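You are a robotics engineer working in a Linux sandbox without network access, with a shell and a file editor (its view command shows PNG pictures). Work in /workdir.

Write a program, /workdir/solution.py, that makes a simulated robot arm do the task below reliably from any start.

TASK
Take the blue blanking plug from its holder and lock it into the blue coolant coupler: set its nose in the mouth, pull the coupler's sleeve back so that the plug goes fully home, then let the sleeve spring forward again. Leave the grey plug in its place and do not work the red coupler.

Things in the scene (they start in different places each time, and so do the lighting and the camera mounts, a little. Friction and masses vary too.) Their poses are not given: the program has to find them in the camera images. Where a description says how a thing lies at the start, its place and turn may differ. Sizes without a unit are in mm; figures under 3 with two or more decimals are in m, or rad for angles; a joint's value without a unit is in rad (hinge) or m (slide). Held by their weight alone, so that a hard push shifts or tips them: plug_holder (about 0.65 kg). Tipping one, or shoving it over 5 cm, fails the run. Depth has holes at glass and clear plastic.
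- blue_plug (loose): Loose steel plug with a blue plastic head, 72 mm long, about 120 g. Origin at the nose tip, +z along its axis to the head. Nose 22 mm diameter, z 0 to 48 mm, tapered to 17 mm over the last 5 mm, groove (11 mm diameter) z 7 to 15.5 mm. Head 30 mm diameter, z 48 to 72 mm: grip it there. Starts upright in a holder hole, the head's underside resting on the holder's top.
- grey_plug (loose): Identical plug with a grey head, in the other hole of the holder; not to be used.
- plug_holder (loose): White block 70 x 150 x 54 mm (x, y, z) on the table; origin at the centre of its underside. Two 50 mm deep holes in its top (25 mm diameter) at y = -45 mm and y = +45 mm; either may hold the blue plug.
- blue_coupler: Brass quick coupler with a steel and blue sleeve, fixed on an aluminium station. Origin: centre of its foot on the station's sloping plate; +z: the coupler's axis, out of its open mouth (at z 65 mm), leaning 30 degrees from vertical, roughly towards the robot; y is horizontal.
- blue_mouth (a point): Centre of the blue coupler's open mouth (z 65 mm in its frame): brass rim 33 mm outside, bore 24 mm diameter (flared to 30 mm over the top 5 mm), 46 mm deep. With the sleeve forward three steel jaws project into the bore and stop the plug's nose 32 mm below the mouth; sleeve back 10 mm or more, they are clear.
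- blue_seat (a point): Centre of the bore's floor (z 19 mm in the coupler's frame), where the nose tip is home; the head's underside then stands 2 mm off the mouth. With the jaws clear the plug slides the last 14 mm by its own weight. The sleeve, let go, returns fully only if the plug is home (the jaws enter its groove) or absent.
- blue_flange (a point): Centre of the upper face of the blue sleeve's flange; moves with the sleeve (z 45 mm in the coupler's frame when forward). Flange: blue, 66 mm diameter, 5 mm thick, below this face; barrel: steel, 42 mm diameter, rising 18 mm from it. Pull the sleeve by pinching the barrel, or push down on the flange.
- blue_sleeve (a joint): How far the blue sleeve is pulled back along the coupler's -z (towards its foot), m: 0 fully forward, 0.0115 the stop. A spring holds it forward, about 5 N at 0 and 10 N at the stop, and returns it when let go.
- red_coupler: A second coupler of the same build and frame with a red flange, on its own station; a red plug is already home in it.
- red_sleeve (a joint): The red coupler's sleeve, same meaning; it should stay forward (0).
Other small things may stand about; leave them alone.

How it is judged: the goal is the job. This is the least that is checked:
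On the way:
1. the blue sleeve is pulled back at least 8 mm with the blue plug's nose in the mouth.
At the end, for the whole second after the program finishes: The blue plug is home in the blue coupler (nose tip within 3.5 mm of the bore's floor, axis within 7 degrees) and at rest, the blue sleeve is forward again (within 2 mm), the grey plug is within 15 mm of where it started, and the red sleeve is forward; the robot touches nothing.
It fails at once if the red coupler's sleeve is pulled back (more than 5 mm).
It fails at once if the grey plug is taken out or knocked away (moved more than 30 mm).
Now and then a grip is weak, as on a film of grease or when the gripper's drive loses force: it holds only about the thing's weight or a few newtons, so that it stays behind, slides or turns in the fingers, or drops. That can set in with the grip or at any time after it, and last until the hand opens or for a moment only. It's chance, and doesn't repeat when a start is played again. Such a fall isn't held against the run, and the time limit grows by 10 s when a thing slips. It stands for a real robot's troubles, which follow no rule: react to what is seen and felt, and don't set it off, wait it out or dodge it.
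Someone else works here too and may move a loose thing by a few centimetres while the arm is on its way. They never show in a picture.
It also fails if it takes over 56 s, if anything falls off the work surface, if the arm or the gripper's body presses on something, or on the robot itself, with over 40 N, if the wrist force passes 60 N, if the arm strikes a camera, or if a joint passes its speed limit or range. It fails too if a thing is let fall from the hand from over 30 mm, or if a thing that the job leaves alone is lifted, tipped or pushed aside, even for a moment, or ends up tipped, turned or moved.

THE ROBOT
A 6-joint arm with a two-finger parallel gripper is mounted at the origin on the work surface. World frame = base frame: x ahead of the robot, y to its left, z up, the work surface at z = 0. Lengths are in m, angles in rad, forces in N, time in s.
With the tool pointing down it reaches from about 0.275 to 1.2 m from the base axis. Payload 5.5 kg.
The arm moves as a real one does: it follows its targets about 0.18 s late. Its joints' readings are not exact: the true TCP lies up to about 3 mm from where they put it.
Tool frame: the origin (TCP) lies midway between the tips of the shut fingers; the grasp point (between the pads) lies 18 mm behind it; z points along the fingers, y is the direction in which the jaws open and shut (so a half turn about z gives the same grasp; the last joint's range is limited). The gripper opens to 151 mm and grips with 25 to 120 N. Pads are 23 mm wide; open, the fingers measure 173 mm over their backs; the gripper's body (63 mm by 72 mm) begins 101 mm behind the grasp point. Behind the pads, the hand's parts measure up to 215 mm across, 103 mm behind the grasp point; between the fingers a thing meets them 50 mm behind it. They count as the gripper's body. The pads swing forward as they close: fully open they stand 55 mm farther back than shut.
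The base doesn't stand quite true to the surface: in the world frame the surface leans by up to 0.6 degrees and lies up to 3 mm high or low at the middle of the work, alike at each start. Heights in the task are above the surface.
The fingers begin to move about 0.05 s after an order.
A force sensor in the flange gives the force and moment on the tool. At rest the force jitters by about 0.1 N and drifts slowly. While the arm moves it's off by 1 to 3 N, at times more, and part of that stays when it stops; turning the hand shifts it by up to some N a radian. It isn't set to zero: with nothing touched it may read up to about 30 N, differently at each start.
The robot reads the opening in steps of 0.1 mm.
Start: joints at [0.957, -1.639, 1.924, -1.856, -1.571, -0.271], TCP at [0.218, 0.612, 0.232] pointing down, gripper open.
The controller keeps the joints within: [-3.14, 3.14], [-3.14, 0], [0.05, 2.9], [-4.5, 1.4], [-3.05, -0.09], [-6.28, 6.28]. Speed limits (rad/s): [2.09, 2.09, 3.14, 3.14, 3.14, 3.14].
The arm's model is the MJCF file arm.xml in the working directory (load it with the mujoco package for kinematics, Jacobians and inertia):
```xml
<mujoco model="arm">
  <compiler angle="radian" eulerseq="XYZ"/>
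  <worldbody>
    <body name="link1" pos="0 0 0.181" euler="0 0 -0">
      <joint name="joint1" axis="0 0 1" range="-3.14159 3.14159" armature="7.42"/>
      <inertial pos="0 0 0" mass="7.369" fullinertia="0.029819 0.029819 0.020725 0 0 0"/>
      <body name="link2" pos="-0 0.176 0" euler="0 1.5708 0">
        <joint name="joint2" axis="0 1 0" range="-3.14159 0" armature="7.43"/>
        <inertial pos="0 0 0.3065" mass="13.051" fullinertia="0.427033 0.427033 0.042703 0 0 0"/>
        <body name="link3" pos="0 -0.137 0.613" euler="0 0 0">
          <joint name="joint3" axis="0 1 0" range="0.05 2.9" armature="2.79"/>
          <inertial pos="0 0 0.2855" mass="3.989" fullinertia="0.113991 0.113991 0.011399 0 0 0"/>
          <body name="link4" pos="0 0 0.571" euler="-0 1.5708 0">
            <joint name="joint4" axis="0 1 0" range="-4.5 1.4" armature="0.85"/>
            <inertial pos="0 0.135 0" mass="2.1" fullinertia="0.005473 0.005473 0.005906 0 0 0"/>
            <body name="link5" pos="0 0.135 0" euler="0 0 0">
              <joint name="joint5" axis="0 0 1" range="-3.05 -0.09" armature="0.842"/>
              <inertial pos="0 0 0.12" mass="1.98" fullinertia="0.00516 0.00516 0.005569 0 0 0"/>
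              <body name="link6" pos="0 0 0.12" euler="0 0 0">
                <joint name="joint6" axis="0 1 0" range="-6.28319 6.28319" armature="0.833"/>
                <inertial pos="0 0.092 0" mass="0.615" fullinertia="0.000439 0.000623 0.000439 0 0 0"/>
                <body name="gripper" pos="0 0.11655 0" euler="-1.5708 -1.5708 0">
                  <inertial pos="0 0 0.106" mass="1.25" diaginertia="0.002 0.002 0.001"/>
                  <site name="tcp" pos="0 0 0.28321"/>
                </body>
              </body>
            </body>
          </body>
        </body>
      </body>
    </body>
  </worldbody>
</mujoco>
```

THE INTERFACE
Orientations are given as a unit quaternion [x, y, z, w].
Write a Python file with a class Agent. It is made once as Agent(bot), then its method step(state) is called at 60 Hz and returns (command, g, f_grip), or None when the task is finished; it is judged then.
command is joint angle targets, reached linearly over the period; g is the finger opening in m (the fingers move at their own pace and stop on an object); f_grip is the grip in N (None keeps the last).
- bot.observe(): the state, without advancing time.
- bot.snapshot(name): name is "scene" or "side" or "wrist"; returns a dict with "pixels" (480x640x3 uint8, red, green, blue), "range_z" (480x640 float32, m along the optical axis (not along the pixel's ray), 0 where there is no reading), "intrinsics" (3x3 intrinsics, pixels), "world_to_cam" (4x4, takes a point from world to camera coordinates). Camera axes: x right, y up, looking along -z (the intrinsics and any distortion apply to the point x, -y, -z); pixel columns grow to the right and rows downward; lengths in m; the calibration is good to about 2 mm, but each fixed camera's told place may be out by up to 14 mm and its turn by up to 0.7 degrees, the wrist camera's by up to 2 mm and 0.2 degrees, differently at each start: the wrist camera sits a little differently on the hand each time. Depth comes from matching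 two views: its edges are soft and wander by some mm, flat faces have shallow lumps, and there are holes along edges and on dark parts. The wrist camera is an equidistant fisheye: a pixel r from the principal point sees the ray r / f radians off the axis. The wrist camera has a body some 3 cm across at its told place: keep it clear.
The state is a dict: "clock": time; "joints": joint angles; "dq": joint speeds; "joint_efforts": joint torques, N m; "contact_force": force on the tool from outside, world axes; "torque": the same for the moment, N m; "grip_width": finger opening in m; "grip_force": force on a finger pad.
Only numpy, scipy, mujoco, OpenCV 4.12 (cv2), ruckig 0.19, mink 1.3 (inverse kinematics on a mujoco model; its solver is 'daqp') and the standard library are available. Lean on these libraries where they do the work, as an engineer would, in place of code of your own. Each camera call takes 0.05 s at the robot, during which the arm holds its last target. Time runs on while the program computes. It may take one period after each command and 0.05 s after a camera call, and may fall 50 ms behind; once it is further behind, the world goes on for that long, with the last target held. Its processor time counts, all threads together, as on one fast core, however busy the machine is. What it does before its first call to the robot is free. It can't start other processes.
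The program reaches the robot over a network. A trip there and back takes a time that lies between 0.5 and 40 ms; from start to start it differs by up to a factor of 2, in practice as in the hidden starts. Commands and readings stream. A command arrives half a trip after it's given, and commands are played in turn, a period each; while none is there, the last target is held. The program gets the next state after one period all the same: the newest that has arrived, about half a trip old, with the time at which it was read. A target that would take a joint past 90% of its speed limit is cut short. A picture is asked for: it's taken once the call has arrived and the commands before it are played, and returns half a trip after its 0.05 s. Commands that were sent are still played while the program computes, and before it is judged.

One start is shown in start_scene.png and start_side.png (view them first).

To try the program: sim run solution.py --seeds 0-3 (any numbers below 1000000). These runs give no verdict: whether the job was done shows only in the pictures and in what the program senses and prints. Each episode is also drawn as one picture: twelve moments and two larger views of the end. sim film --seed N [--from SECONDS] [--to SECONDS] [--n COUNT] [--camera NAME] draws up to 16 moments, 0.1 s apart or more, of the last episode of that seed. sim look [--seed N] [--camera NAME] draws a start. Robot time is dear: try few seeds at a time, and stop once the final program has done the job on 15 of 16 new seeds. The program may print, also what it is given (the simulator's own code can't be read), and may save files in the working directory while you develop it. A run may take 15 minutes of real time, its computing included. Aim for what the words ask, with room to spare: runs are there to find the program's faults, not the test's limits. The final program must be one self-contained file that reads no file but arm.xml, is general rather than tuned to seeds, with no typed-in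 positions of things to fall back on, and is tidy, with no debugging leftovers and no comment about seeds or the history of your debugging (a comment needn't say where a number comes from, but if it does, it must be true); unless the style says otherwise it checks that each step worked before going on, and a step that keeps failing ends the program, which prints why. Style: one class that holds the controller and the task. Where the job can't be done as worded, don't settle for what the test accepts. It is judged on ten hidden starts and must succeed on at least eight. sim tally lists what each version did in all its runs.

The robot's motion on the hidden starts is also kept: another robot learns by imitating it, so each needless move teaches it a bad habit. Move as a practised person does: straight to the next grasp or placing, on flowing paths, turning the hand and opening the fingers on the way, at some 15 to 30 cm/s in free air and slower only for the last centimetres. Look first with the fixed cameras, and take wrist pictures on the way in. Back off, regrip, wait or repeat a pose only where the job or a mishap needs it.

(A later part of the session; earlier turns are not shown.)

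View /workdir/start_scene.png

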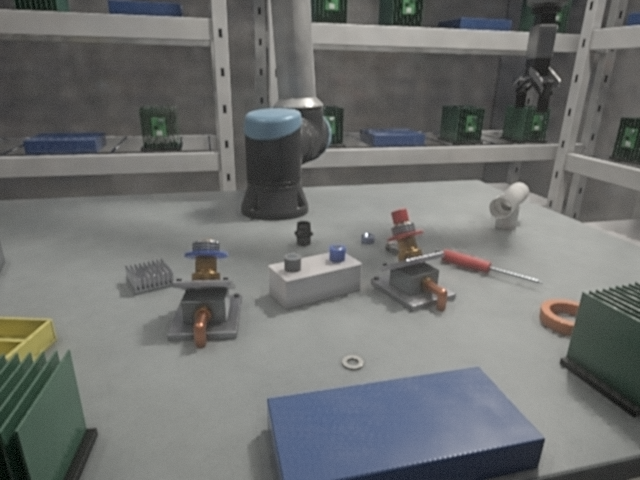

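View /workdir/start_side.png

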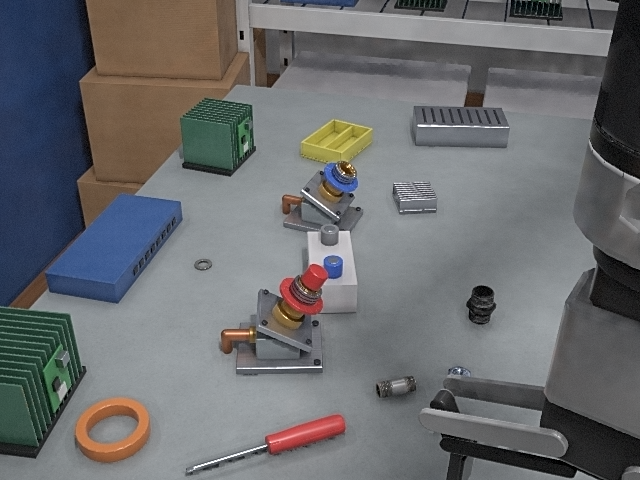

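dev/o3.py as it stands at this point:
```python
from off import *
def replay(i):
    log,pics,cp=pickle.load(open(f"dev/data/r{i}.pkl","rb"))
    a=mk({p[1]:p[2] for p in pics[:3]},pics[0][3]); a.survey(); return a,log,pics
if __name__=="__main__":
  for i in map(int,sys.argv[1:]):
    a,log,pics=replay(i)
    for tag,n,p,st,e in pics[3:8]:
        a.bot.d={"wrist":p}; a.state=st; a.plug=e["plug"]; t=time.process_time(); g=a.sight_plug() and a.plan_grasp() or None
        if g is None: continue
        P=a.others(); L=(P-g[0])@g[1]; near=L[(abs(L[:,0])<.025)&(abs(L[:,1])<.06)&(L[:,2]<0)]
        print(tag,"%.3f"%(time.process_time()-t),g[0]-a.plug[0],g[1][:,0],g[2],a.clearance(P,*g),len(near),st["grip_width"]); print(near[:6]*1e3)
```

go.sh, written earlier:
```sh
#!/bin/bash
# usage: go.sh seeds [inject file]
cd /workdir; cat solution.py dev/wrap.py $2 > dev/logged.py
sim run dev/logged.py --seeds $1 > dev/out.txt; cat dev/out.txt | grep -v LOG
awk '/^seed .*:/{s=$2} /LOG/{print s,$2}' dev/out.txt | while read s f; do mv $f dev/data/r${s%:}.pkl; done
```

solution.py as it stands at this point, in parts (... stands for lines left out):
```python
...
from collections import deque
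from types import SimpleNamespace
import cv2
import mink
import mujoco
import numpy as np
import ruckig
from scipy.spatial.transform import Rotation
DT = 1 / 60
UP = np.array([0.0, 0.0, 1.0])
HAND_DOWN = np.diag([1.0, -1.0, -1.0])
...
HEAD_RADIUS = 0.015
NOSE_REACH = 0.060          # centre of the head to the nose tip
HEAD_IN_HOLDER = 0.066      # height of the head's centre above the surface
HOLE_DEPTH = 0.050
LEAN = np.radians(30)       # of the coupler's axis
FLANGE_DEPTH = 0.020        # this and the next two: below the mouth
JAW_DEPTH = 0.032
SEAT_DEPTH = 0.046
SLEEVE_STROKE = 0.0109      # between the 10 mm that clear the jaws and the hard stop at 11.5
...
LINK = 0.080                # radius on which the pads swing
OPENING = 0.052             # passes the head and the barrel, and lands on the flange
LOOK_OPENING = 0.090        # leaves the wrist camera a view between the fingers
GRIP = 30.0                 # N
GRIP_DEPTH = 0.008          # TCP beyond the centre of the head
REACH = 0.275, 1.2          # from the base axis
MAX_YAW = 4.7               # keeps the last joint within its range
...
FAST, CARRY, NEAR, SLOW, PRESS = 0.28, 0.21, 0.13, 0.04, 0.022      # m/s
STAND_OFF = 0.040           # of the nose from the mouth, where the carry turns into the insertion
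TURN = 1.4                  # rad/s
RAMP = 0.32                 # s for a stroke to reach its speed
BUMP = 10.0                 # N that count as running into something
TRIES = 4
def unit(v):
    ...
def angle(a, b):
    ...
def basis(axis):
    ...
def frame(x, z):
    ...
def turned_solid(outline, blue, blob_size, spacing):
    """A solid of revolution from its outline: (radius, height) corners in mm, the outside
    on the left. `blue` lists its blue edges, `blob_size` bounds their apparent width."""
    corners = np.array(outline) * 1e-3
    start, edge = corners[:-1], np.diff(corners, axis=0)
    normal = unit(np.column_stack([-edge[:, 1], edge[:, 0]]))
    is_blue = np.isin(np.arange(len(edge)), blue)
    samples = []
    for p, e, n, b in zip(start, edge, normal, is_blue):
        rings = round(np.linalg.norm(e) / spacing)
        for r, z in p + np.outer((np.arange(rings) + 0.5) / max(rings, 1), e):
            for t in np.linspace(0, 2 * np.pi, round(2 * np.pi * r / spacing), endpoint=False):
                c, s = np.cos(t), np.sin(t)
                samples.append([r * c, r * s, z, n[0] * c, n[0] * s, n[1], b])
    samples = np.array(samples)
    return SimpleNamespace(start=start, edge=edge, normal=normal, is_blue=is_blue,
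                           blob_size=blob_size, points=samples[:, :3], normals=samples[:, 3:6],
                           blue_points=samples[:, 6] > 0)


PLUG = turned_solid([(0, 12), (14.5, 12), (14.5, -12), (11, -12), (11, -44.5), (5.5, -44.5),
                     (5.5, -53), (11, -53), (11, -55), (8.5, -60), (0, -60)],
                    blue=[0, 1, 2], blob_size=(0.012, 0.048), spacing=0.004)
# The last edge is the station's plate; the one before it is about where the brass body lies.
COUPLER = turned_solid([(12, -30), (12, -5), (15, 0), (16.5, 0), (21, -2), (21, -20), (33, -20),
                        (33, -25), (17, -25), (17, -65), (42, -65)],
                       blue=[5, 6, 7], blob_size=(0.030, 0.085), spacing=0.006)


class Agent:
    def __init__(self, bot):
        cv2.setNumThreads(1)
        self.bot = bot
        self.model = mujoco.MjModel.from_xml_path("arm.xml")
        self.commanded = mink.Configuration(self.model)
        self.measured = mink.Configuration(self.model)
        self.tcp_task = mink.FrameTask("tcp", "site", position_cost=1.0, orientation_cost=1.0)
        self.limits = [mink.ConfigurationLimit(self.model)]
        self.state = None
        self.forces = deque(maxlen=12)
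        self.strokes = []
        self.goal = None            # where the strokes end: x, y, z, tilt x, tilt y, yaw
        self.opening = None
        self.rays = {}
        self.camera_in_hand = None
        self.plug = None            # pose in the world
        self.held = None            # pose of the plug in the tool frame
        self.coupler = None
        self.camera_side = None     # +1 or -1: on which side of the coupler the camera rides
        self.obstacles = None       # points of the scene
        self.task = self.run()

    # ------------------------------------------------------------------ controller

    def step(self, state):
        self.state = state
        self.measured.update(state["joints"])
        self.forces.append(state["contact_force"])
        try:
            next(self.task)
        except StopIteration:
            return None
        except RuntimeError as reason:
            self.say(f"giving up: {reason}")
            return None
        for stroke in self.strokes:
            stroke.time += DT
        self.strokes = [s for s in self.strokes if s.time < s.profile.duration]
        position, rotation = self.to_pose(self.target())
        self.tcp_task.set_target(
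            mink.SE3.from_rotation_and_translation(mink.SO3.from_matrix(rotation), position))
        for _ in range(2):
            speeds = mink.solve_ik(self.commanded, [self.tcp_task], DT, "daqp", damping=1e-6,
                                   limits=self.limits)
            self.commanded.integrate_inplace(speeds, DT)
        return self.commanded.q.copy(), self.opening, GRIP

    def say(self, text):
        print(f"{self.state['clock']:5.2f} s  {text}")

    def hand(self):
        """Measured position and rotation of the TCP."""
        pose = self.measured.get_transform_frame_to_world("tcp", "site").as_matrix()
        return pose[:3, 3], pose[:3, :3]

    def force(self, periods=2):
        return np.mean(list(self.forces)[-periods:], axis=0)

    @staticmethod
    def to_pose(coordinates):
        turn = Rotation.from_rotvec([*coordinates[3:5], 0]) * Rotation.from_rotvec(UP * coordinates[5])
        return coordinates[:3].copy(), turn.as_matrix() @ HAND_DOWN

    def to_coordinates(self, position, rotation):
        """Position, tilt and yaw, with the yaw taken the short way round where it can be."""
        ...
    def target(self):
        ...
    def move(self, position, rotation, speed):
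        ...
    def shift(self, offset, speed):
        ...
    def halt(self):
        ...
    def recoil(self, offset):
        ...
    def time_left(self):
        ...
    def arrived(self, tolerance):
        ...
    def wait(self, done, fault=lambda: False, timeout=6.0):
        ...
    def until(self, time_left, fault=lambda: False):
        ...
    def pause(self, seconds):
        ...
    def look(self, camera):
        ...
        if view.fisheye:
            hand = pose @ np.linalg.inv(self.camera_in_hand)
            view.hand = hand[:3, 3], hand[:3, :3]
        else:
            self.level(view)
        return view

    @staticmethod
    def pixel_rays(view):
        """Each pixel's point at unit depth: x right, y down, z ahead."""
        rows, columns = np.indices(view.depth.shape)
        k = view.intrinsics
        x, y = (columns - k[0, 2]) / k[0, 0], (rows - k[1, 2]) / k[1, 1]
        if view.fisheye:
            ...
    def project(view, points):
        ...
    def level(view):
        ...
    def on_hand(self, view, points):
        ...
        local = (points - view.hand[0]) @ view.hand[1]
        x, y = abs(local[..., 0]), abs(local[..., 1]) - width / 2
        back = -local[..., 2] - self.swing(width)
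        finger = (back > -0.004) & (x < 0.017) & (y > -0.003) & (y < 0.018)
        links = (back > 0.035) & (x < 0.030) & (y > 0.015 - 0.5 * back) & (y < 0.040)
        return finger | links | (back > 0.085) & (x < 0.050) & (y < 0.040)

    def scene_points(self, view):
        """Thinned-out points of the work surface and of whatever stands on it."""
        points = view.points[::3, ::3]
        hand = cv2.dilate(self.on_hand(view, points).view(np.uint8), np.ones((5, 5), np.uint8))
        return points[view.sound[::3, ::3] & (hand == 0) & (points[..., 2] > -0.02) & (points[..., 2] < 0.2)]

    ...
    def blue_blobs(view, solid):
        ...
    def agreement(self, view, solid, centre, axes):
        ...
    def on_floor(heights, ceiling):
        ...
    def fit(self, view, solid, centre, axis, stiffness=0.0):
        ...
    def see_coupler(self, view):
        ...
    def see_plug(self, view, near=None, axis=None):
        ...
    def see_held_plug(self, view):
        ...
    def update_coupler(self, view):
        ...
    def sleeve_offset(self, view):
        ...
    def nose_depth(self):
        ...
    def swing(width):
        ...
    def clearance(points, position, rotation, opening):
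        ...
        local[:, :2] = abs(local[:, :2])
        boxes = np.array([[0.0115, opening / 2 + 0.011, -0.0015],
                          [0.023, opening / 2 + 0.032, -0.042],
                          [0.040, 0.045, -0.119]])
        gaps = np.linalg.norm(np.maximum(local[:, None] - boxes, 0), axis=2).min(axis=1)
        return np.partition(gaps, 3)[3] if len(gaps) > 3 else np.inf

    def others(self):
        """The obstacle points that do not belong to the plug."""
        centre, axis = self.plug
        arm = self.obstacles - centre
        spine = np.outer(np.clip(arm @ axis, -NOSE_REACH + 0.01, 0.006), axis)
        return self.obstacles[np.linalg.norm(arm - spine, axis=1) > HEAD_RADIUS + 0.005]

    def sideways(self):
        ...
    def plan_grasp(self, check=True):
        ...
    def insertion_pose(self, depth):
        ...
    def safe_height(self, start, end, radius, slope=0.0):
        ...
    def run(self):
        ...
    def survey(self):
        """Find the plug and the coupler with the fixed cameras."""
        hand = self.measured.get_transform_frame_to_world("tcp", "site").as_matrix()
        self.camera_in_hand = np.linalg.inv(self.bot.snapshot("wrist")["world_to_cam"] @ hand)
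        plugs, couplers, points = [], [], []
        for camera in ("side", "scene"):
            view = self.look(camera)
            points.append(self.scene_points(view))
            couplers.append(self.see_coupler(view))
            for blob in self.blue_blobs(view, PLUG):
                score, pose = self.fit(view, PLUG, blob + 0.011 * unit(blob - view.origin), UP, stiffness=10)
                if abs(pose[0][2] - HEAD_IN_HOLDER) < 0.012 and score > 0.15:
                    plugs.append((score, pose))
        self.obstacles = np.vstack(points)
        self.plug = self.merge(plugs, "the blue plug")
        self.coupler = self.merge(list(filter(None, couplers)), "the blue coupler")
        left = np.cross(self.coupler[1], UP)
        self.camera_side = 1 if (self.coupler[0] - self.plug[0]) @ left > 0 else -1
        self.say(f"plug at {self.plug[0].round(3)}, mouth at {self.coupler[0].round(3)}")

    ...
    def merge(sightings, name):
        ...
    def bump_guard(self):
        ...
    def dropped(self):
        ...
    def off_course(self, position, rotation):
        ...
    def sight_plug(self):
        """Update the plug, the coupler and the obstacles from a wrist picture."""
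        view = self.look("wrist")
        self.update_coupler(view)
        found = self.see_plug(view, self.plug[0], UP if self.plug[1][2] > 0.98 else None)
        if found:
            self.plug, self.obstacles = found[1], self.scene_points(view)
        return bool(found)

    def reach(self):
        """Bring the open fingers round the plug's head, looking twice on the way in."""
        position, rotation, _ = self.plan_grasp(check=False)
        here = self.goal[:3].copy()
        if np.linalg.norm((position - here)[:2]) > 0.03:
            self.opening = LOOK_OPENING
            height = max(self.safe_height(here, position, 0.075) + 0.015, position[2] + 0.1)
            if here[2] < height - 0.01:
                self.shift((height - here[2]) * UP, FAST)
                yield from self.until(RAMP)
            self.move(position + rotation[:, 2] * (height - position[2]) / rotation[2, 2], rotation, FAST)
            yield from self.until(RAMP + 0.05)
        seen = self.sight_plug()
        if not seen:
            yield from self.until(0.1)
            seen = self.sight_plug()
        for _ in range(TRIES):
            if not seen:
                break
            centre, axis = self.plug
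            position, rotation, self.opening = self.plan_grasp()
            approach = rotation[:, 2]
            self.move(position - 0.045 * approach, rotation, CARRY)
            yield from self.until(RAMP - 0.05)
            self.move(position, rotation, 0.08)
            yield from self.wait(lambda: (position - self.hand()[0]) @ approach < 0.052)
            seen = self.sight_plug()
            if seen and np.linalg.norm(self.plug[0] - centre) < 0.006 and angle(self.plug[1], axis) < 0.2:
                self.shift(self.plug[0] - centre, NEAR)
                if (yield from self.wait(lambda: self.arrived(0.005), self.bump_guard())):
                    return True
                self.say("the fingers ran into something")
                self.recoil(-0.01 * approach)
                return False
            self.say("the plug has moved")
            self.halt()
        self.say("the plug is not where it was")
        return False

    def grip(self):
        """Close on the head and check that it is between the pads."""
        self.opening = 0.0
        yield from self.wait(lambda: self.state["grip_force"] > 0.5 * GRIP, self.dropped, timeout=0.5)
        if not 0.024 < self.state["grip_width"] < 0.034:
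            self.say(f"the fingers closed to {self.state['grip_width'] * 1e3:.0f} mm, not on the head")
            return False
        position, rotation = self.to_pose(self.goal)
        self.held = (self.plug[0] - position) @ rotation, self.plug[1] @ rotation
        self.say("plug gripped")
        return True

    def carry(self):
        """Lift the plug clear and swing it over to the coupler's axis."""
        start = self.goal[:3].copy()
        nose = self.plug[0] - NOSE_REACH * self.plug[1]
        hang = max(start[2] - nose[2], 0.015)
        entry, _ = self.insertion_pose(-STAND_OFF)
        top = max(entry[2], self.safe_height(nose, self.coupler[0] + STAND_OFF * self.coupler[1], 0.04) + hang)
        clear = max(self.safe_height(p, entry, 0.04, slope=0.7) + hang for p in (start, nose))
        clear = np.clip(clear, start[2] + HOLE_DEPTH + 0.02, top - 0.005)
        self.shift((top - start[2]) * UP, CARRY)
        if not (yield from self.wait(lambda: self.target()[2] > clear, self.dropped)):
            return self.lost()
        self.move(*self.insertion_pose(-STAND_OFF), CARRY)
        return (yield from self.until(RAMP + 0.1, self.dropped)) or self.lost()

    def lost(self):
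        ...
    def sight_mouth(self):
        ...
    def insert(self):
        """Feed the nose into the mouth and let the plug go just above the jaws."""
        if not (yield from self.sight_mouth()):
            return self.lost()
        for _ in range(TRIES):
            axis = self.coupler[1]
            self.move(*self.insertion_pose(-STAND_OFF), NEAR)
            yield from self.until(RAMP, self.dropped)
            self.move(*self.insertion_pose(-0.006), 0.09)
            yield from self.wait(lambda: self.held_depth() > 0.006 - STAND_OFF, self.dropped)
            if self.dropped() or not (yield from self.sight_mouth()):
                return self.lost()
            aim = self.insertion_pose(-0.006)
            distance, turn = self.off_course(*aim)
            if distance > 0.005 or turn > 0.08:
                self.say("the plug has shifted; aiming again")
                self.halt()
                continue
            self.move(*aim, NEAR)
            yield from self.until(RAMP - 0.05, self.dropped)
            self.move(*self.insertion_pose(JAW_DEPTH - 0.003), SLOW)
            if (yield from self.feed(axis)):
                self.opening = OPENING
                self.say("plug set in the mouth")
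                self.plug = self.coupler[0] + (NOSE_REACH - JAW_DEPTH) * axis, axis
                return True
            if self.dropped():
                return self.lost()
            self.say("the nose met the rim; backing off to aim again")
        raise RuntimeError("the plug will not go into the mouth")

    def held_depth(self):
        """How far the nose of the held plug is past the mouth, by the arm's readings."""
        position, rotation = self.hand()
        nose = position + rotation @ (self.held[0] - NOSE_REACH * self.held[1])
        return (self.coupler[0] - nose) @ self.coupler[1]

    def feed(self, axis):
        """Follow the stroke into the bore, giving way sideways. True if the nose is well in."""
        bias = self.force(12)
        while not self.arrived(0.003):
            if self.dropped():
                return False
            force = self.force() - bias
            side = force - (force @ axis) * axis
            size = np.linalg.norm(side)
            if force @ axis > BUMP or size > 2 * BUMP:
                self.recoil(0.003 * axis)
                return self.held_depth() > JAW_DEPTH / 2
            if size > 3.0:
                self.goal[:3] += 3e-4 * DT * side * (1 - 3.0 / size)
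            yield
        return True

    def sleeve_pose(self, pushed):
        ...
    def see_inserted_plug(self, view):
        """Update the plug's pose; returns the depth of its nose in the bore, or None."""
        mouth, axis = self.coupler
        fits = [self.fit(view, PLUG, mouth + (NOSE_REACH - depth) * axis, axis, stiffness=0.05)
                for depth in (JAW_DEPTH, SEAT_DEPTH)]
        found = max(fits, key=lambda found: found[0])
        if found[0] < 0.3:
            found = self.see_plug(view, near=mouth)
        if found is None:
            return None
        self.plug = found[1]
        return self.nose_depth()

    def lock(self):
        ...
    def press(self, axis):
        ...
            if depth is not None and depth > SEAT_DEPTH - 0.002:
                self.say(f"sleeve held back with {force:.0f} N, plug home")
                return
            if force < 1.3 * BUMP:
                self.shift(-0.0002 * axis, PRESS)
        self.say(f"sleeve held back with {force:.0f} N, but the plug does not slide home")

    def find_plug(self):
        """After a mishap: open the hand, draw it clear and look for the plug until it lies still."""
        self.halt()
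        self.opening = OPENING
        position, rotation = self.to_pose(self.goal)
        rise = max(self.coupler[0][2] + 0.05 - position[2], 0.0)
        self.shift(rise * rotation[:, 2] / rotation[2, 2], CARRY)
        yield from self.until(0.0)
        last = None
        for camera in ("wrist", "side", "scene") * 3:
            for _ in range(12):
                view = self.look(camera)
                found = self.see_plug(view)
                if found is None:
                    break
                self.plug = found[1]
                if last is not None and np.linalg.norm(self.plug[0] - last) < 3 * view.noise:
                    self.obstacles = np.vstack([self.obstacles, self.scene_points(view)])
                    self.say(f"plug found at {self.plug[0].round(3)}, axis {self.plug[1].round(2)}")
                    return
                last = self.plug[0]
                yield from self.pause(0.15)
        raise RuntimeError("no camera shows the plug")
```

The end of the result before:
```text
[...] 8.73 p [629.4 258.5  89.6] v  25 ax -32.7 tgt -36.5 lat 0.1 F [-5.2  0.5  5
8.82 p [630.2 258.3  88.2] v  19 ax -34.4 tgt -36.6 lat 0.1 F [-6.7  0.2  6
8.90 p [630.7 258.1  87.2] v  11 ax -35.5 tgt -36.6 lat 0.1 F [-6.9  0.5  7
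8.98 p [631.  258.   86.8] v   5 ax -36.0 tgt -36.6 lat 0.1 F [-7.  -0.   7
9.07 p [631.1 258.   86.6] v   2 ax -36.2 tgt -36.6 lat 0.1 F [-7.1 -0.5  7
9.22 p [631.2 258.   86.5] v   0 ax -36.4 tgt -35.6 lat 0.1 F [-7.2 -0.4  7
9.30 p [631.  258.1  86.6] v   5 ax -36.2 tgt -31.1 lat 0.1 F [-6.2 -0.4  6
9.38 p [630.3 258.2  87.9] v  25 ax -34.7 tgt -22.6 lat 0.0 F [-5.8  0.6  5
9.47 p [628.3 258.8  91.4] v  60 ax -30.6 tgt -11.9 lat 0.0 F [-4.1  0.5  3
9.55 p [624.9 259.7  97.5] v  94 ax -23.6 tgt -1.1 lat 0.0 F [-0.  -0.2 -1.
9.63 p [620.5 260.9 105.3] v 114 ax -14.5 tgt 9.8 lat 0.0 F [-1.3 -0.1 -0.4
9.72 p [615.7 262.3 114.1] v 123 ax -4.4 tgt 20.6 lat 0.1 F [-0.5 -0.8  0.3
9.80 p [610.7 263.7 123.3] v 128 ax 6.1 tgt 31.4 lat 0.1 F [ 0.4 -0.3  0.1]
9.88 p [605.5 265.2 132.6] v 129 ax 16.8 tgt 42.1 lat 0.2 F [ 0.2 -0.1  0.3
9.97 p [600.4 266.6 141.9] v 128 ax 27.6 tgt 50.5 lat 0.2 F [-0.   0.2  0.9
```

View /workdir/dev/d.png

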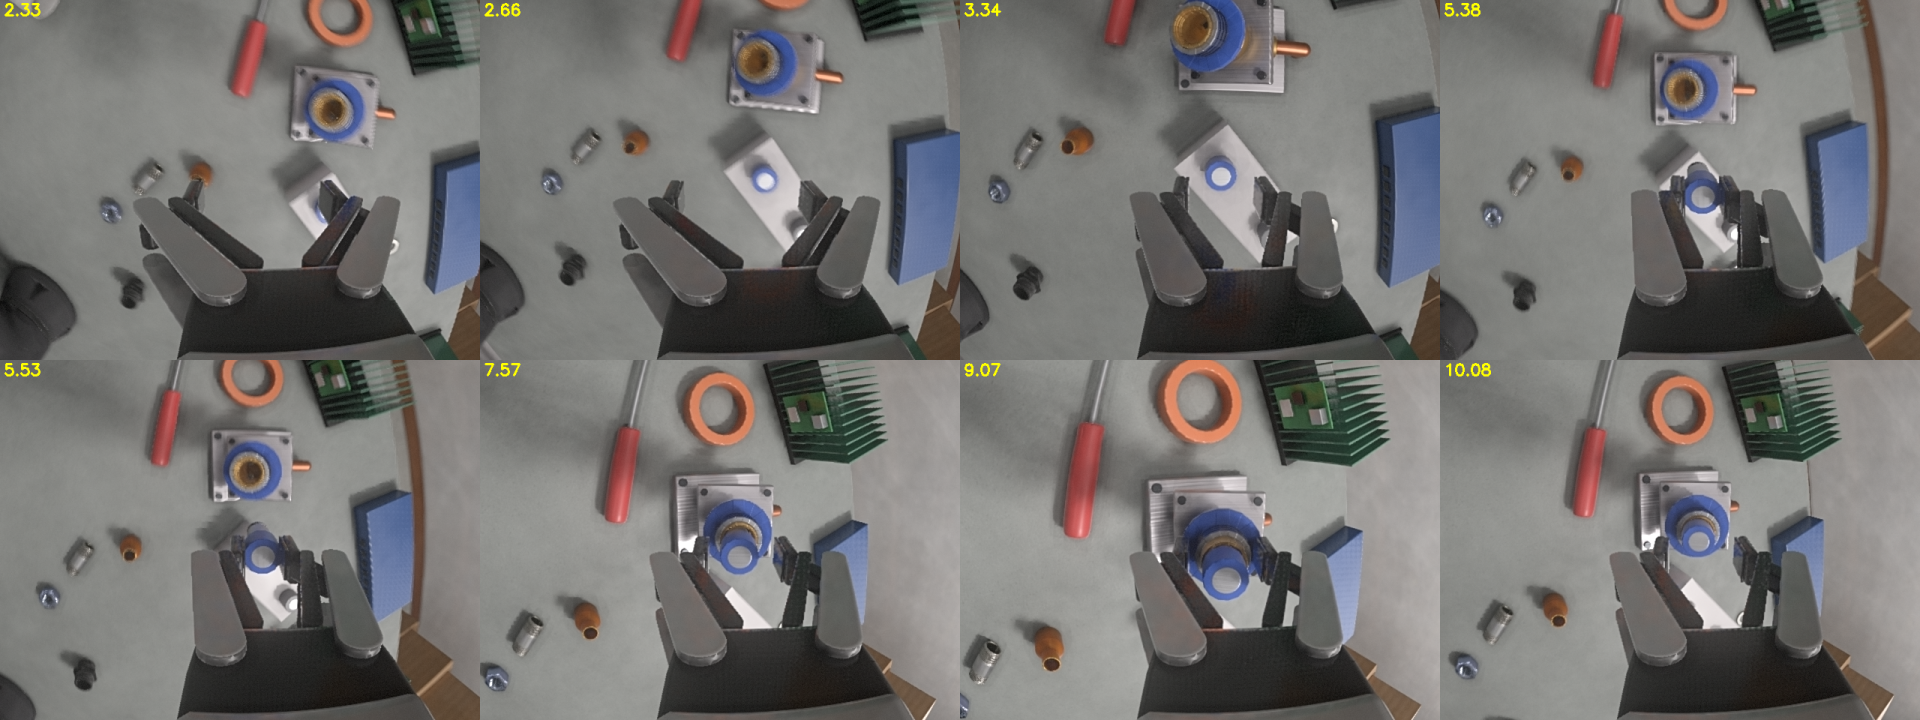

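```bash
cd /workdir; python - <<'E'
s=open("solution.py").read()
a=s.index("    def scene_points"); b=s.index("    @staticmethod\n    def blue_blobs")
s=s[:a]+'''    def update_obstacles(self, view):
        """Renew the points of the scene that the picture shows, and keep those hidden from it."""
        row, column, depth, inside = self.project(view, self.obstacles)
        hidden = ~inside | (view.depth[row, column] < depth - 0.006)
        points = view.points[::3, ::3]
        hand = cv2.dilate(self.on_hand(view, points).view(np.uint8), np.ones((5, 5), np.uint8))
        points = points[view.sound[::3, ::3] & (hand == 0) & (points[..., 2] > -0.02) & (points[..., 2] < 0.2)]
        if not view.fisheye:        # too coarse to tell how near a surface the fingertips may go
            points, hidden = points[points[:, 2] > 0.012] - 0.005 * UP, slice(None)
        self.obstacles = np.vstack([self.obstacles[hidden], points])

'''+s[b:]
s=s.replace("self.obstacles = None       # points of the scene","self.obstacles = np.empty((0, 3))")
s=s.replace("""        plugs, couplers, points = [], [], []""","""        plugs, couplers = [], []""")
s=s.replace("            points.append(self.scene_points(view))\n","            self.update_obstacles(view)\n")
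s=s.replace("""        self.obstacles = np.vstack(points)
        self.plug = self.merge(plugs, "the blue plug")
""","""        self.plug = self.merge(plugs, "the blue plug")
        self.obstacles = self.others(margin=0.025)
""")
s=s.replace("def others(self):","def others(self, margin=0.005):").replace("> HEAD_RADIUS + 0.005]","> HEAD_RADIUS + margin]")
s=s.replace("""            self.plug, self.obstacles = found[1], self.scene_points(view)
""","""            self.plug = found[1]
            self.update_obstacles(view)
""")
s=s.replace("""        if np.linalg.norm((position - here)[:2]) > 0.03:
""","""        if np.linalg.norm((position - here)[:2]) > 0.03 or self.off_course(position, rotation)[1] > 0.5:
""")
s=s.replace("""            yield from self.until(RAMP + 0.05)
        seen = self.sight_plug()
        if not seen:
            yield from self.until(0.1)
            seen = self.sight_plug()
""","""        for lead in (RAMP + 0.05, RAMP - 0.12, 0.0):      # a finger may hide the plug at first
            yield from self.until(lead)
            seen = self.sight_plug()
            if seen:
                break
""")
s=s.replace("""                self.recoil(-0.01 * approach)
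                return False
            self.say("the plug has moved")
""","""                self.recoil(-0.005 * approach)
                return (yield from self.back_out())
            self.say("the plug has moved")
""")
a=s.index("    def grip(self"); b=s.index("    def carry(self")
s=s[:a]+'''    def back_out(self):
        """Open the fingers and draw them straight back off whatever is between them."""
        self.opening = max(self.opening, 0.040)
        self.shift(-0.05 * self.to_pose(self.goal)[1][:, 2], NEAR)
        yield from self.until(0.1)
        return False

    def grip(self):
        """Close on the head, and check that it is between the pads and firmly held."""
        def firm():
            return self.state["grip_force"] > 0.5 * GRIP

        for _ in range(TRIES):
            self.opening = 0.0
            yield from self.wait(firm, self.dropped, timeout=0.6)
            if not 0.024 < self.state["grip_width"] < 0.034:
                self.say(f"the fingers closed to {self.state['grip_width'] * 1e3:.0f} mm, not on the head")
                return (yield from self.back_out())
            if firm():
                position, rotation = self.to_pose(self.goal)
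                self.held = (self.plug[0] - position) @ rotation, self.plug[1] @ rotation
                self.say("plug gripped")
                return True
            self.say("the grip is weak; gripping again")
            self.opening = 0.040
            yield from self.wait(lambda: self.state["grip_width"] > 0.038, timeout=1.0)
        raise RuntimeError("the gripper does not reach its force")

'''+s[b:]
s=s.replace("""            yield from self.wait(lambda: self.held_depth() > 0.006 - STAND_OFF, self.dropped)
""","""            yield from self.wait(lambda: np.linalg.norm(self.nose_to_mouth()) < STAND_OFF - 0.004, self.dropped)
""")
a=s.index("    def held_depth"); b=s.index("    def feed(self")
s=s[:a]+'''    def nose_to_mouth(self):
        """From the nose tip of the held plug to the mouth, by the arm's readings."""
        position, rotation = self.hand()
        return self.coupler[0] - position - rotation @ (self.held[0] - NOSE_REACH * self.held[1])

'''+s[b:]
s=s.replace("return self.held_depth() > JAW_DEPTH / 2","return self.nose_to_mouth() @ axis > JAW_DEPTH / 2")
s=s.replace("""            self.halt()
            yield from self.find_plug()
            return False
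""","""            self.halt()
            yield from self.back_out()
            yield from self.find_plug()
            return False
""")
a=s.index("    def find_plug")
s=s[:a]+'''    def find_plug(self):
        """After a mishap: stop, open the hand and look for the plug, from higher up if need be."""
        self.halt()
        self.opening = OPENING
        yield from self.pause(0.25)
        for heading in (0, 1, 1):
            if heading:
                self.opening = LOOK_OPENING
                position, rotation = self.to_pose(self.goal)
                self.move(position + (self.coupler[0][2] + 0.13 - position[2]) * UP, rotation, CARRY)
                yield from self.until(RAMP)
                self.move(self.goal[:3], frame(np.cross(UP, rotation[:, 0]), -UP), CARRY)
                yield from self.until(0.0)
            for camera in ("wrist", "side", "scene"):
                if (yield from self.watch_plug(camera)):
                    self.say(f"plug found at {self.plug[0].round(3)}, axis {self.plug[1].round(2)}")
                    return
        raise RuntimeError("no camera shows the plug")

    def watch_plug(self, camera):
        """Follow the plug with one camera until it lies still; False if it is not in sight."""
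        last = None
        for _ in range(25):
            view = self.look(camera)
            found = self.see_plug(view)
            if found is None:
                break
            self.plug = found[1]
            if last is not None and np.linalg.norm(self.plug[0] - last) < 2 * view.noise:
                if view.fisheye:
                    self.update_obstacles(view)
                return True
            last = self.plug[0]
            yield from self.pause(0.12)
        return False
'''
s=s.replace("""        for heading in (0, 1, 1):
            if heading:
""","""        for attempt in range(3):
            if attempt:
""")
open("solution.py","w").write(s)
E
cat > dev/drop.py <<'E'
_B=Agent
class Agent(_B):
    t0=None; done=False
    def inject(s,r):
        t=s.state["clock"]
        if s.t0 is None and s.held is not None:
            s.t0=t+0.65+1.35*(abs(s.log[0][0]["contact_force"][0])*7.3%1); print("drop at",s.t0,s.t0-t)
        if s.t0 is not None and s.t0<t<s.t0+0.2: return r[0],0.036,r[2]
        return r
E
cd dev; OMP_NUM_THREADS=1 python o3.py 10 11 12 13 14 15 9 7| grep -v '^ *\[' | cut -c1-100; cd ..; dev/go.sh 20-23 dev/drop.py
```

```text
 0.00 s  plug at [0.424 0.074 0.065], mouth at [0.673 0.108 0.114]
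2.22 0.034 [ 0.     0.    -0.008] [0.2132 0.977  0.    ] 0.052 0.004575495422466052 0 0.089964
2.92 0.022 [ 0.     0.    -0.008] [0.2132 0.977  0.    ] 0.052 0.0042046268193647925 0 0.05202
7.42 0.079 [ 0.0039 -0.0005 -0.007 ] [0.1773 0.9838 0.026 ] 0.052 0.022768361837406756 0 0.05202
 0.00 s  plug at [0.469 0.117 0.065], mouth at [0.612 0.102 0.118]
2.14 0.031 [ 0.     0.    -0.008] [0.2743 0.9616 0.    ] 0.052 0.004659082082985105 0 0.089964
2.83 0.031 [ 0.     0.    -0.008] [0.2772 0.9608 0.    ] 0.052 0.004197694600661597 0 0.05202
6.84 0.099 [ 0.0037 -0.001  -0.007 ] [0.2657 0.964  0.0089] 0.052 0.022290538868564896 0 0.05202
 0.00 s  plug at [0.576 0.012 0.065], mouth at [ 0.629 -0.1    0.117]
2.65 0.022 [ 0.     0.    -0.008] [-0.1479 -0.989   0.    ] 0.052 0.004112885114413224 0 0.089964
3.34 0.031 [ 0.     0.    -0.008] [-0.1889 -0.982   0.    ] 0.052 0.004188427692452248 0 0.05202
7.38 0.078 [ 0.0041 -0.001  -0.0068] [-0.2175 -0.9759  0.0156] 0.052 0.02386008820772279 0 0.05202
 0.00 s  plug at [ 0.567 -0.055  0.066], mouth at [ 0.681 -0.088  0.115]
2.83 0.023 [ 0.     0.    -0.008] [-0.0184 -0.9998  0.    ] 0.052 0.003441125186232344 0 0.089964
3.52 0.029 [ 0.     0.    -0.008] [-0.1603 -0.9871  0.    ] 0.052 0.004018761538561016 0 0.05202
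5.42 0.029 [ 0.     0.    -0.008] [-0.1647 -0.9863  0.    ] 0.052 0.004162271879255849 0 0.05202
5.58 0.029 [ 0.     0.    -0.008] [-0.1525 -0.9883  0.    ] 0.052 0.004343302801324644 0 0.05202
5.58 0.028 [ 0.     0.    -0.008] [-0.1483 -0.9889  0.    ] 0.052 0.00385148145034101 0 0.05202
 0.00 s  plug at [0.43  0.06  0.065], mouth at [ 0.679 -0.025  0.115]
2.27 0.025 [ 0.     0.    -0.008] [ 0.1876 -0.9822  0.    ] 0.052 0.004058596716032486 0 0.089964
2.95 0.030 [ 0.     0.    -0.008] [ 0.2124 -0.9772  0.    ] 0.052 0.003948217837151914 0 0.05202
7.52 0.060 [ 0.004   0.0005 -0.0069] [ 0.1729 -0.9846  0.0277] 0.052 0.022237977507128318 0 0.05202
 0.00 s  plug at [0.598 0.134 0.065], mouth at [0.609 0.265 0.115]
2.66 0.026 [ 0.     0.    -0.008] [0.2805 0.9599 0.    ] 0.052 0.004065720690958235 0 0.089964
3.34 0.030 [ 0.     0.    -0.008] [0.2849 0.9586 0.    ] 0.052 0.004191431233852327 0 0.05202
 0.00 s  plug at [ 0.561 -0.057  0.066], mouth at [ 0.655 -0.098  0.117]
2.84 0.028 [ 0.     0.    -0.008] [ 0.2103 -0.9776  0.    ] 0.052 0.004172126259771014 0 0.089964
3.52 0.029 [ 0.     0.    -0.008] [ 0.1521 -0.9884  0.    ] 0.052 0.003878136634860077 0 0.05202
4.03 0.031 [ 0.     0.    -0.008] [ 0.1483 -0.9889  0.    ] 0.052 0.0035154336840303364 0 0.05202
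4.42 0.031 [ 0.     0.    -0.008] [-0.1099 -0.9939  0.    ] 0.052 0.004256225993850634 0 0.05202
4.66 0.030 [ 0.     0.    -0.008] [ 0.1506 -0.9886  0.    ] 0.052 0.0034832185342468292 1 0.05202
 0.00 s  plug at [0.503 0.001 0.066], mouth at [ 0.565 -0.085  0.115]
2.56 0.022 [ 0.     0.    -0.008] [-0.1299 -0.9915  0.    ] 0.052 0.0041791535421946465 0 0.089964
3.26 0.031 [ 0.     0.    -0.008] [-0.1652 -0.9863  0.    ] 0.052 0.004343505064305439 0 0.05202
3.75 0.039 [ 0.     0.    -0.008] [-0.1694 -0.9856  0.    ] 0.052 0.004197787632615349 0 0.05202
4.14 0.033 [ 0.     0.    -0.008] [-0.1801 -0.9836  0.    ] 0.052 0.004628876676442717 0 0.05202
seed 20: ran (22.29 s)
  peaks (forces smoothed over 0.04 s; joint_speed as a share of its limit): {'wrist_N': 11.39, 'joint_speed': 0.7}
  printed:
     0.00 s     coupler 0.52 [ 637.9 -280.4  116.7] [-0.479 -0.058  0.876]
     0.00 s     coupler 0.46 [ 618.4 -282.4  116. ] [-0.58  -0.028  0.814]
     0.00 s  plug at [ 0.539 -0.131  0.066], mouth at [ 0.628 -0.281  0.116]
     3.05 s     coupler None
     3.05 s     plug 0.53 [ 537.4 -132.9   65.3] [-0.    -0.001  1.   ]
     3.75 s     coupler None
     3.75 s     plug 0.51 [ 537.6 -131.4   65.3] [0.    0.002 1.   ]
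     4.63 s  plug gripped
    drop at 6.26523614726209 1.6319361472620901
     5.80 s     held True 0.54 [-0.2  1.2 -7.2] [ 0.007  0.003 -1.   ]
     5.80 s     coupler 0.47 [ 626.6 -282.3  114.6] [-0.504 -0.008  0.863]
     6.35 s     held True 0.55 [-0.2  1.5 -7. ] [ 0.008 -0.006 -1.   ]
     6.35 s     coupler 0.40 [ 626.2 -282.1  113.9] [-0.502 -0.01   0.865]
     6.67 s  the plug slipped out of the fingers
     6.92 s     plug 0.87 [ 492.6 -290.2   13.8] [-0.985 -0.133  0.109]
     7.05 s     plug 0.90 [ 492.6 -288.3   13.6] [-0.987 -0.121  0.107]
     7.05 s  plug found at [ 0.493 -0.288  0.014], axis [-0.99 -0.12  0.11]
     8.28 s     coupler 0.46 [ 626.1 -281.5  113.3] [-0.497 -0.002  0.868]
     8.28 s     plug 0.34 [ 493.1 -288.4   14.5] [0.245 0.008 0.97 ]
    10.56 s     coupler 0.46 [ 627.2 -280.7  114.9] [-0.498  0.003  0.867]
    10.56 s     plug 0.58 [ 493.1 -288.9   14.6] [-0.986 -0.125  0.108]
    10.56 s  the plug has moved
    12.66 s     coupler None
    12.66 s     plug 0.87 [ 493.2 -289.9   13.8] [-0.987 -0.124  0.107]
    13.83 s  plug gripped
    15.18 s     held True 0.83 [ 1.   1.1 -6.7] [-0.866  0.016 -0.499]
    15.18 s     coupler 0.49 [ 627.7 -282.5  114.2] [-0.508 -0.01   0.861]
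    15.73 s     held True 0.80 [ 1.   1.  -6.8] [-0.866  0.012 -0.5  ]
    15.73 s     coupler 0.57 [ 628.2 -282.9  114.6] [-0.499 -0.012  0.867]
    17.02 s  plug set in the mouth
    18.41 s     inserted 0.03127879399270743 sleeve -0.000391586741686812
    19.91 s     inserted 0.045344910850570165 sleeve 0.009699280237442265
    19.91 s  sleeve held back with 8 N, plug home
    20.92 s     inserted 0.04527460292577626 sleeve -0.000501564805710987
    20.92 s  locked: nose 45.3 mm deep, sleeve -0.5 mm back
seed 21: ran (23.22 s, 0.05 s of it while the program computed)
  peaks (forces smoothed over 0.04 s; joint_speed as a share of its limit): {'wrist_N': 28.04, 'joint_speed': 0.47}
  printed:
     0.00 s     coupler 0.61 [606.8 231.1 115.3] [-0.482  0.045  0.875]
     0.00 s     coupler 0.42 [609.5 229.4 115.1] [-0.574  0.146  0.806]
     0.00 s  plug at [ 0.611 -0.025  0.065], mouth at [0.608 0.23  0.115]
     2.83 s     coupler None
     2.83 s     plug 0.38 [621.6 -20.5  67.2] [-0.002  0.     1.   ]
     3.51 s     coupler None
     3.51 s     plug 0.53 [622.1 -19.8  66.4] [0.    0.001 1.   ]
     4.39 s  plug gripped
    drop at 5.851213462013837 1.4595134620138372
     6.08 s     plug 0.53 [591.5 151.4 103.4] [ 0.048 -0.015  0.999]
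     6.08 s     held False -0.98 [ 0.  0. -8.] [ 0.001  0.    -1.   ]
     6.08 s     coupler 0.43 [619.9 234.6 118.1] [-0.49   0.127  0.862]
     6.26 s  the plug slipped out of the fingers
     6.51 s     plug 0.35 [532.2 228.   18.6] [ 0.073 -0.235  0.969]
     6.64 s     plug 0.34 [510.9 215.9  18.5] [ 0.367 -0.029  0.93 ]
     6.78 s     plug 0.39 [494.1 203.6  18.3] [ 0.296 -0.074  0.952]
     6.90 s     plug 0.36 [485.6 194.6  18.8] [-0.055 -0.317  0.947]
     7.03 s     plug 0.72 [481.3 191.9  17.8] [-0.692  0.714  0.105]
     7.17 s     plug 0.35 [482.3 190.7  18.6] [ 0.157 -0.167  0.973]
     7.17 s  plug found at [0.482 0.191 0.019], axis [ 0.16 -0.17  0.97]
     7.75 s     coupler 0.45 [619.6 235.5 117.9] [-0.492  0.122  0.862]
     7.75 s     plug 0.35 [483.2 191.7  18.1] [ 0.236 -0.082  0.968]
     8.92 s     coupler 0.35 [618.1 236.  116.9] [-0.488  0.124  0.864]
     8.92 s     plug 0.85 [481.1 193.6  16.2] [-0.715  0.691  0.101]
     8.92 s  the plug has moved
    11.28 s     coupler 0.35 [619.2 233.3 116.4] [-0.489  0.139  0.861]
    11.28 s     plug 0.86 [482.  190.3  16.1] [-0.707  0.701  0.097]
    12.46 s  plug gripped
    13.64 s     held True 0.75 [-0.5  1.2 -6.9] [-1.     0.011  0.002]
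    13.64 s     coupler 0.47 [618.5 232.3 115.7] [-0.495  0.126  0.859]
    14.19 s     held True 0.76 [-0.5  1.1 -6.8] [-1.     0.009  0.005]
    14.19 s     coupler 0.44 [618.8 232.9 115.5] [-0.474  0.114  0.873]
    15.49 s  plug set in the mouth
    17.99 s     inserted 0.029415209697810547 sleeve -0.002411862960407827
    19.46 s     inserted 0.04381769909226178 sleeve 0.007845324313436885
    19.62 s     inserted 0.04382334072303764 sleeve 0.007983262788475502
    19.77 s     inserted 0.04376977955608835 sleeve 0.008097202452123479
    19.92 s     inserted 0.04373190537114181 sleeve 0.008224380708067355
    20.07 s     inserted 0.04377266999090887 sleeve 0.00843523606626883
    20.22 s     inserted 0.04382631100161177 sleeve 0.008609327574143295
    20.37 s     inserted 0.043737365767705136 sleeve 0.008789548646256886
    20.52 s     inserted 0.043752973912999496 sleeve 0.00904063560430737
    20.68 s     inserted 0.04379269854771229 sleeve 0.009033047581659227
    20.82 s     inserted 0.04386225094597271 sleeve 0.009133527496181123
    20.82 s  sleeve held back with 22 N, but the plug does not slide home
    21.84 s     inserted 0.04353288396512703 sleeve -0.0026526145571995653
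    21.84 s  locked: nose 43.5 mm deep, sleeve -2.7 mm back
seed 22: ran (18.02 s)
  peaks (forces smoothed over 0.04 s; joint_speed as a share of its limit): {'wrist_N': 9.48, 'joint_speed': 0.52}
  printed:
     0.00 s     coupler 0.58 [ 602.  -185.   114.3] [-0.534 -0.068  0.843]
     0.00 s     coupler 0.49 [ 594.6 -175.4  116. ] [-0.576 -0.02   0.817]
     0.00 s  plug at [0.601 0.084 0.065], mouth at [ 0.598 -0.18   0.115]
     2.48 s     coupler None
     2.48 s     plug 0.51 [608.5  79.8  65.9] [ 0.003 -0.001  1.   ]
     3.21 s     coupler None
     3.21 s     plug 0.54 [608.2  81.7  65. ] [-0.001  0.002  1.   ]
     4.08 s  plug gripped
    drop at 5.135583386278774 1.0605833862787737
     5.54 s  the plug slipped out of the fingers
     5.79 s     plug 0.89 [507.  -54.3  14.6] [0.742 0.662 0.11 ]
     5.92 s     plug 0.84 [504.2 -57.   14.5] [0.757 0.642 0.119]
     6.06 s     plug 0.91 [504.2 -56.9  14.5] [0.751 0.65  0.119]
     6.06 s  plug found at [ 0.504 -0.057  0.014], axis [0.75 0.65 0.12]
     7.06 s     coupler 0.52 [ 606.3 -182.7  115.5] [-0.501 -0.052  0.864]
     7.06 s     plug 0.80 [505.1 -55.9  15. ] [0.753 0.649 0.105]
     7.88 s     coupler 0.53 [ 607.  -182.2  115. ] [-0.501 -0.056  0.863]
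     7.88 s     plug 0.82 [505.5 -54.8  14.8] [0.746 0.657 0.108]
     8.74 s  plug gripped
    10.97 s     held True 0.73 [ 0.2  1.2 -6.7] [-0.866  0.027 -0.499]
    10.97 s     coupler 0.56 [ 606.4 -184.8  115.2] [-0.506 -0.043  0.861]
    11.49 s     held True 0.76 [ 0.2  1.3 -6.7] [-0.864  0.03  -0.502]
    11.49 s     coupler 0.56 [ 606.8 -185.1  114.7] [-0.505 -0.051  0.862]
    12.81 s  plug set in the mouth
    14.19 s     inserted 0.03201492325257238 sleeve 0.00030055305068169
    15.66 s     inserted 0.046454923438973963 sleeve 0.010631660541552249
    15.66 s  sleeve held back with 9 N, plug home
    16.66 s     inserted 0.046097728764205356 sleeve 0.00017394420230049112
    16.66 s  locked: nose 46.1 mm deep, sleeve 0.2 mm back
seed 23: ran (13.77 s)
  peaks (forces smoothed over 0.04 s; joint_speed as a share of its limit): {'wrist_N': 13.98, 'joint_speed': 0.26}
  printed:
     0.00 s     coupler 0.57 [633.  194.7 115.9] [-0.478  0.058  0.877]
     0.00 s     coupler 0.37 [620.1 203.7 120.2] [-0.465  0.062  0.883]
     0.00 s  plug at [0.602 0.027 0.065], mouth at [0.627 0.199 0.118]
     2.64 s     coupler 0.46 [632.9 199.1 118. ] [-0.492  0.121  0.862]
     2.64 s     plug 0.50 [605.8  27.1  68.2] [0.001 0.002 1.   ]
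     3.32 s     coupler None
     3.32 s     plug 0.51 [606.9  27.6  67.5] [-0. -0.  1.]
     4.17 s  plug gripped
    drop at 5.394792656801159 1.2197926568011592
     4.62 s  the plug slipped out of the fingers
     4.88 s     plug 0.52 [607.9  26.9  67.5] [-0.007 -0.01   1.   ]
     5.00 s     plug 0.52 [608.   27.1  67.5] [-0.002  0.001  1.   ]
     5.00 s  plug found at [0.608 0.027 0.068], axis [-0.  0.  1.]
     5.00 s     coupler None
     5.00 s     plug 0.53 [607.8  27.   67.5] [-0.003 -0.     1.   ]
     5.48 s     coupler None
     5.48 s     plug 0.51 [608.1  27.1  67.4] [ 0.    -0.002  1.   ]
     6.39 s  plug gripped
     7.67 s     held True 0.55 [ 0.2  1.3 -7.1] [ 0.005 -0.012 -1.   ]
     7.67 s     coupler 0.46 [632.3 199.2 118.1] [-0.496  0.124  0.86 ]
     8.15 s     held True 0.55 [ 0.3  1.1 -7.2] [ 0.011 -0.011 -1.   ]
     8.15 s     coupler 0.43 [632.2 199.8 119. ] [-0.493  0.11   0.863]
     9.50 s  plug set in the mouth
     9.87 s     inserted 0.03175303705140634 sleeve -9.872512056242552e-05
    11.38 s     inserted 0.045823602322111356 sleeve 0.010311363875283575
    11.38 s  sleeve held back with 9 N, plug home
    12.40 s     inserted 0.04565459494895683 sleeve -0.00023243883824442327
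    12.40 s  locked: nose 45.7 mm deep, sleeve -0.2 mm back
seed 20 drawn, picture: /workdir/pics/film_34_20.png
seed 21 drawn, picture: /workdir/pics/film_34_21.png
seed 22 drawn, picture: /workdir/pics/film_34_22.png
seed 23 drawn, picture: /workdir/pics/film_34_23.png
4 run
```

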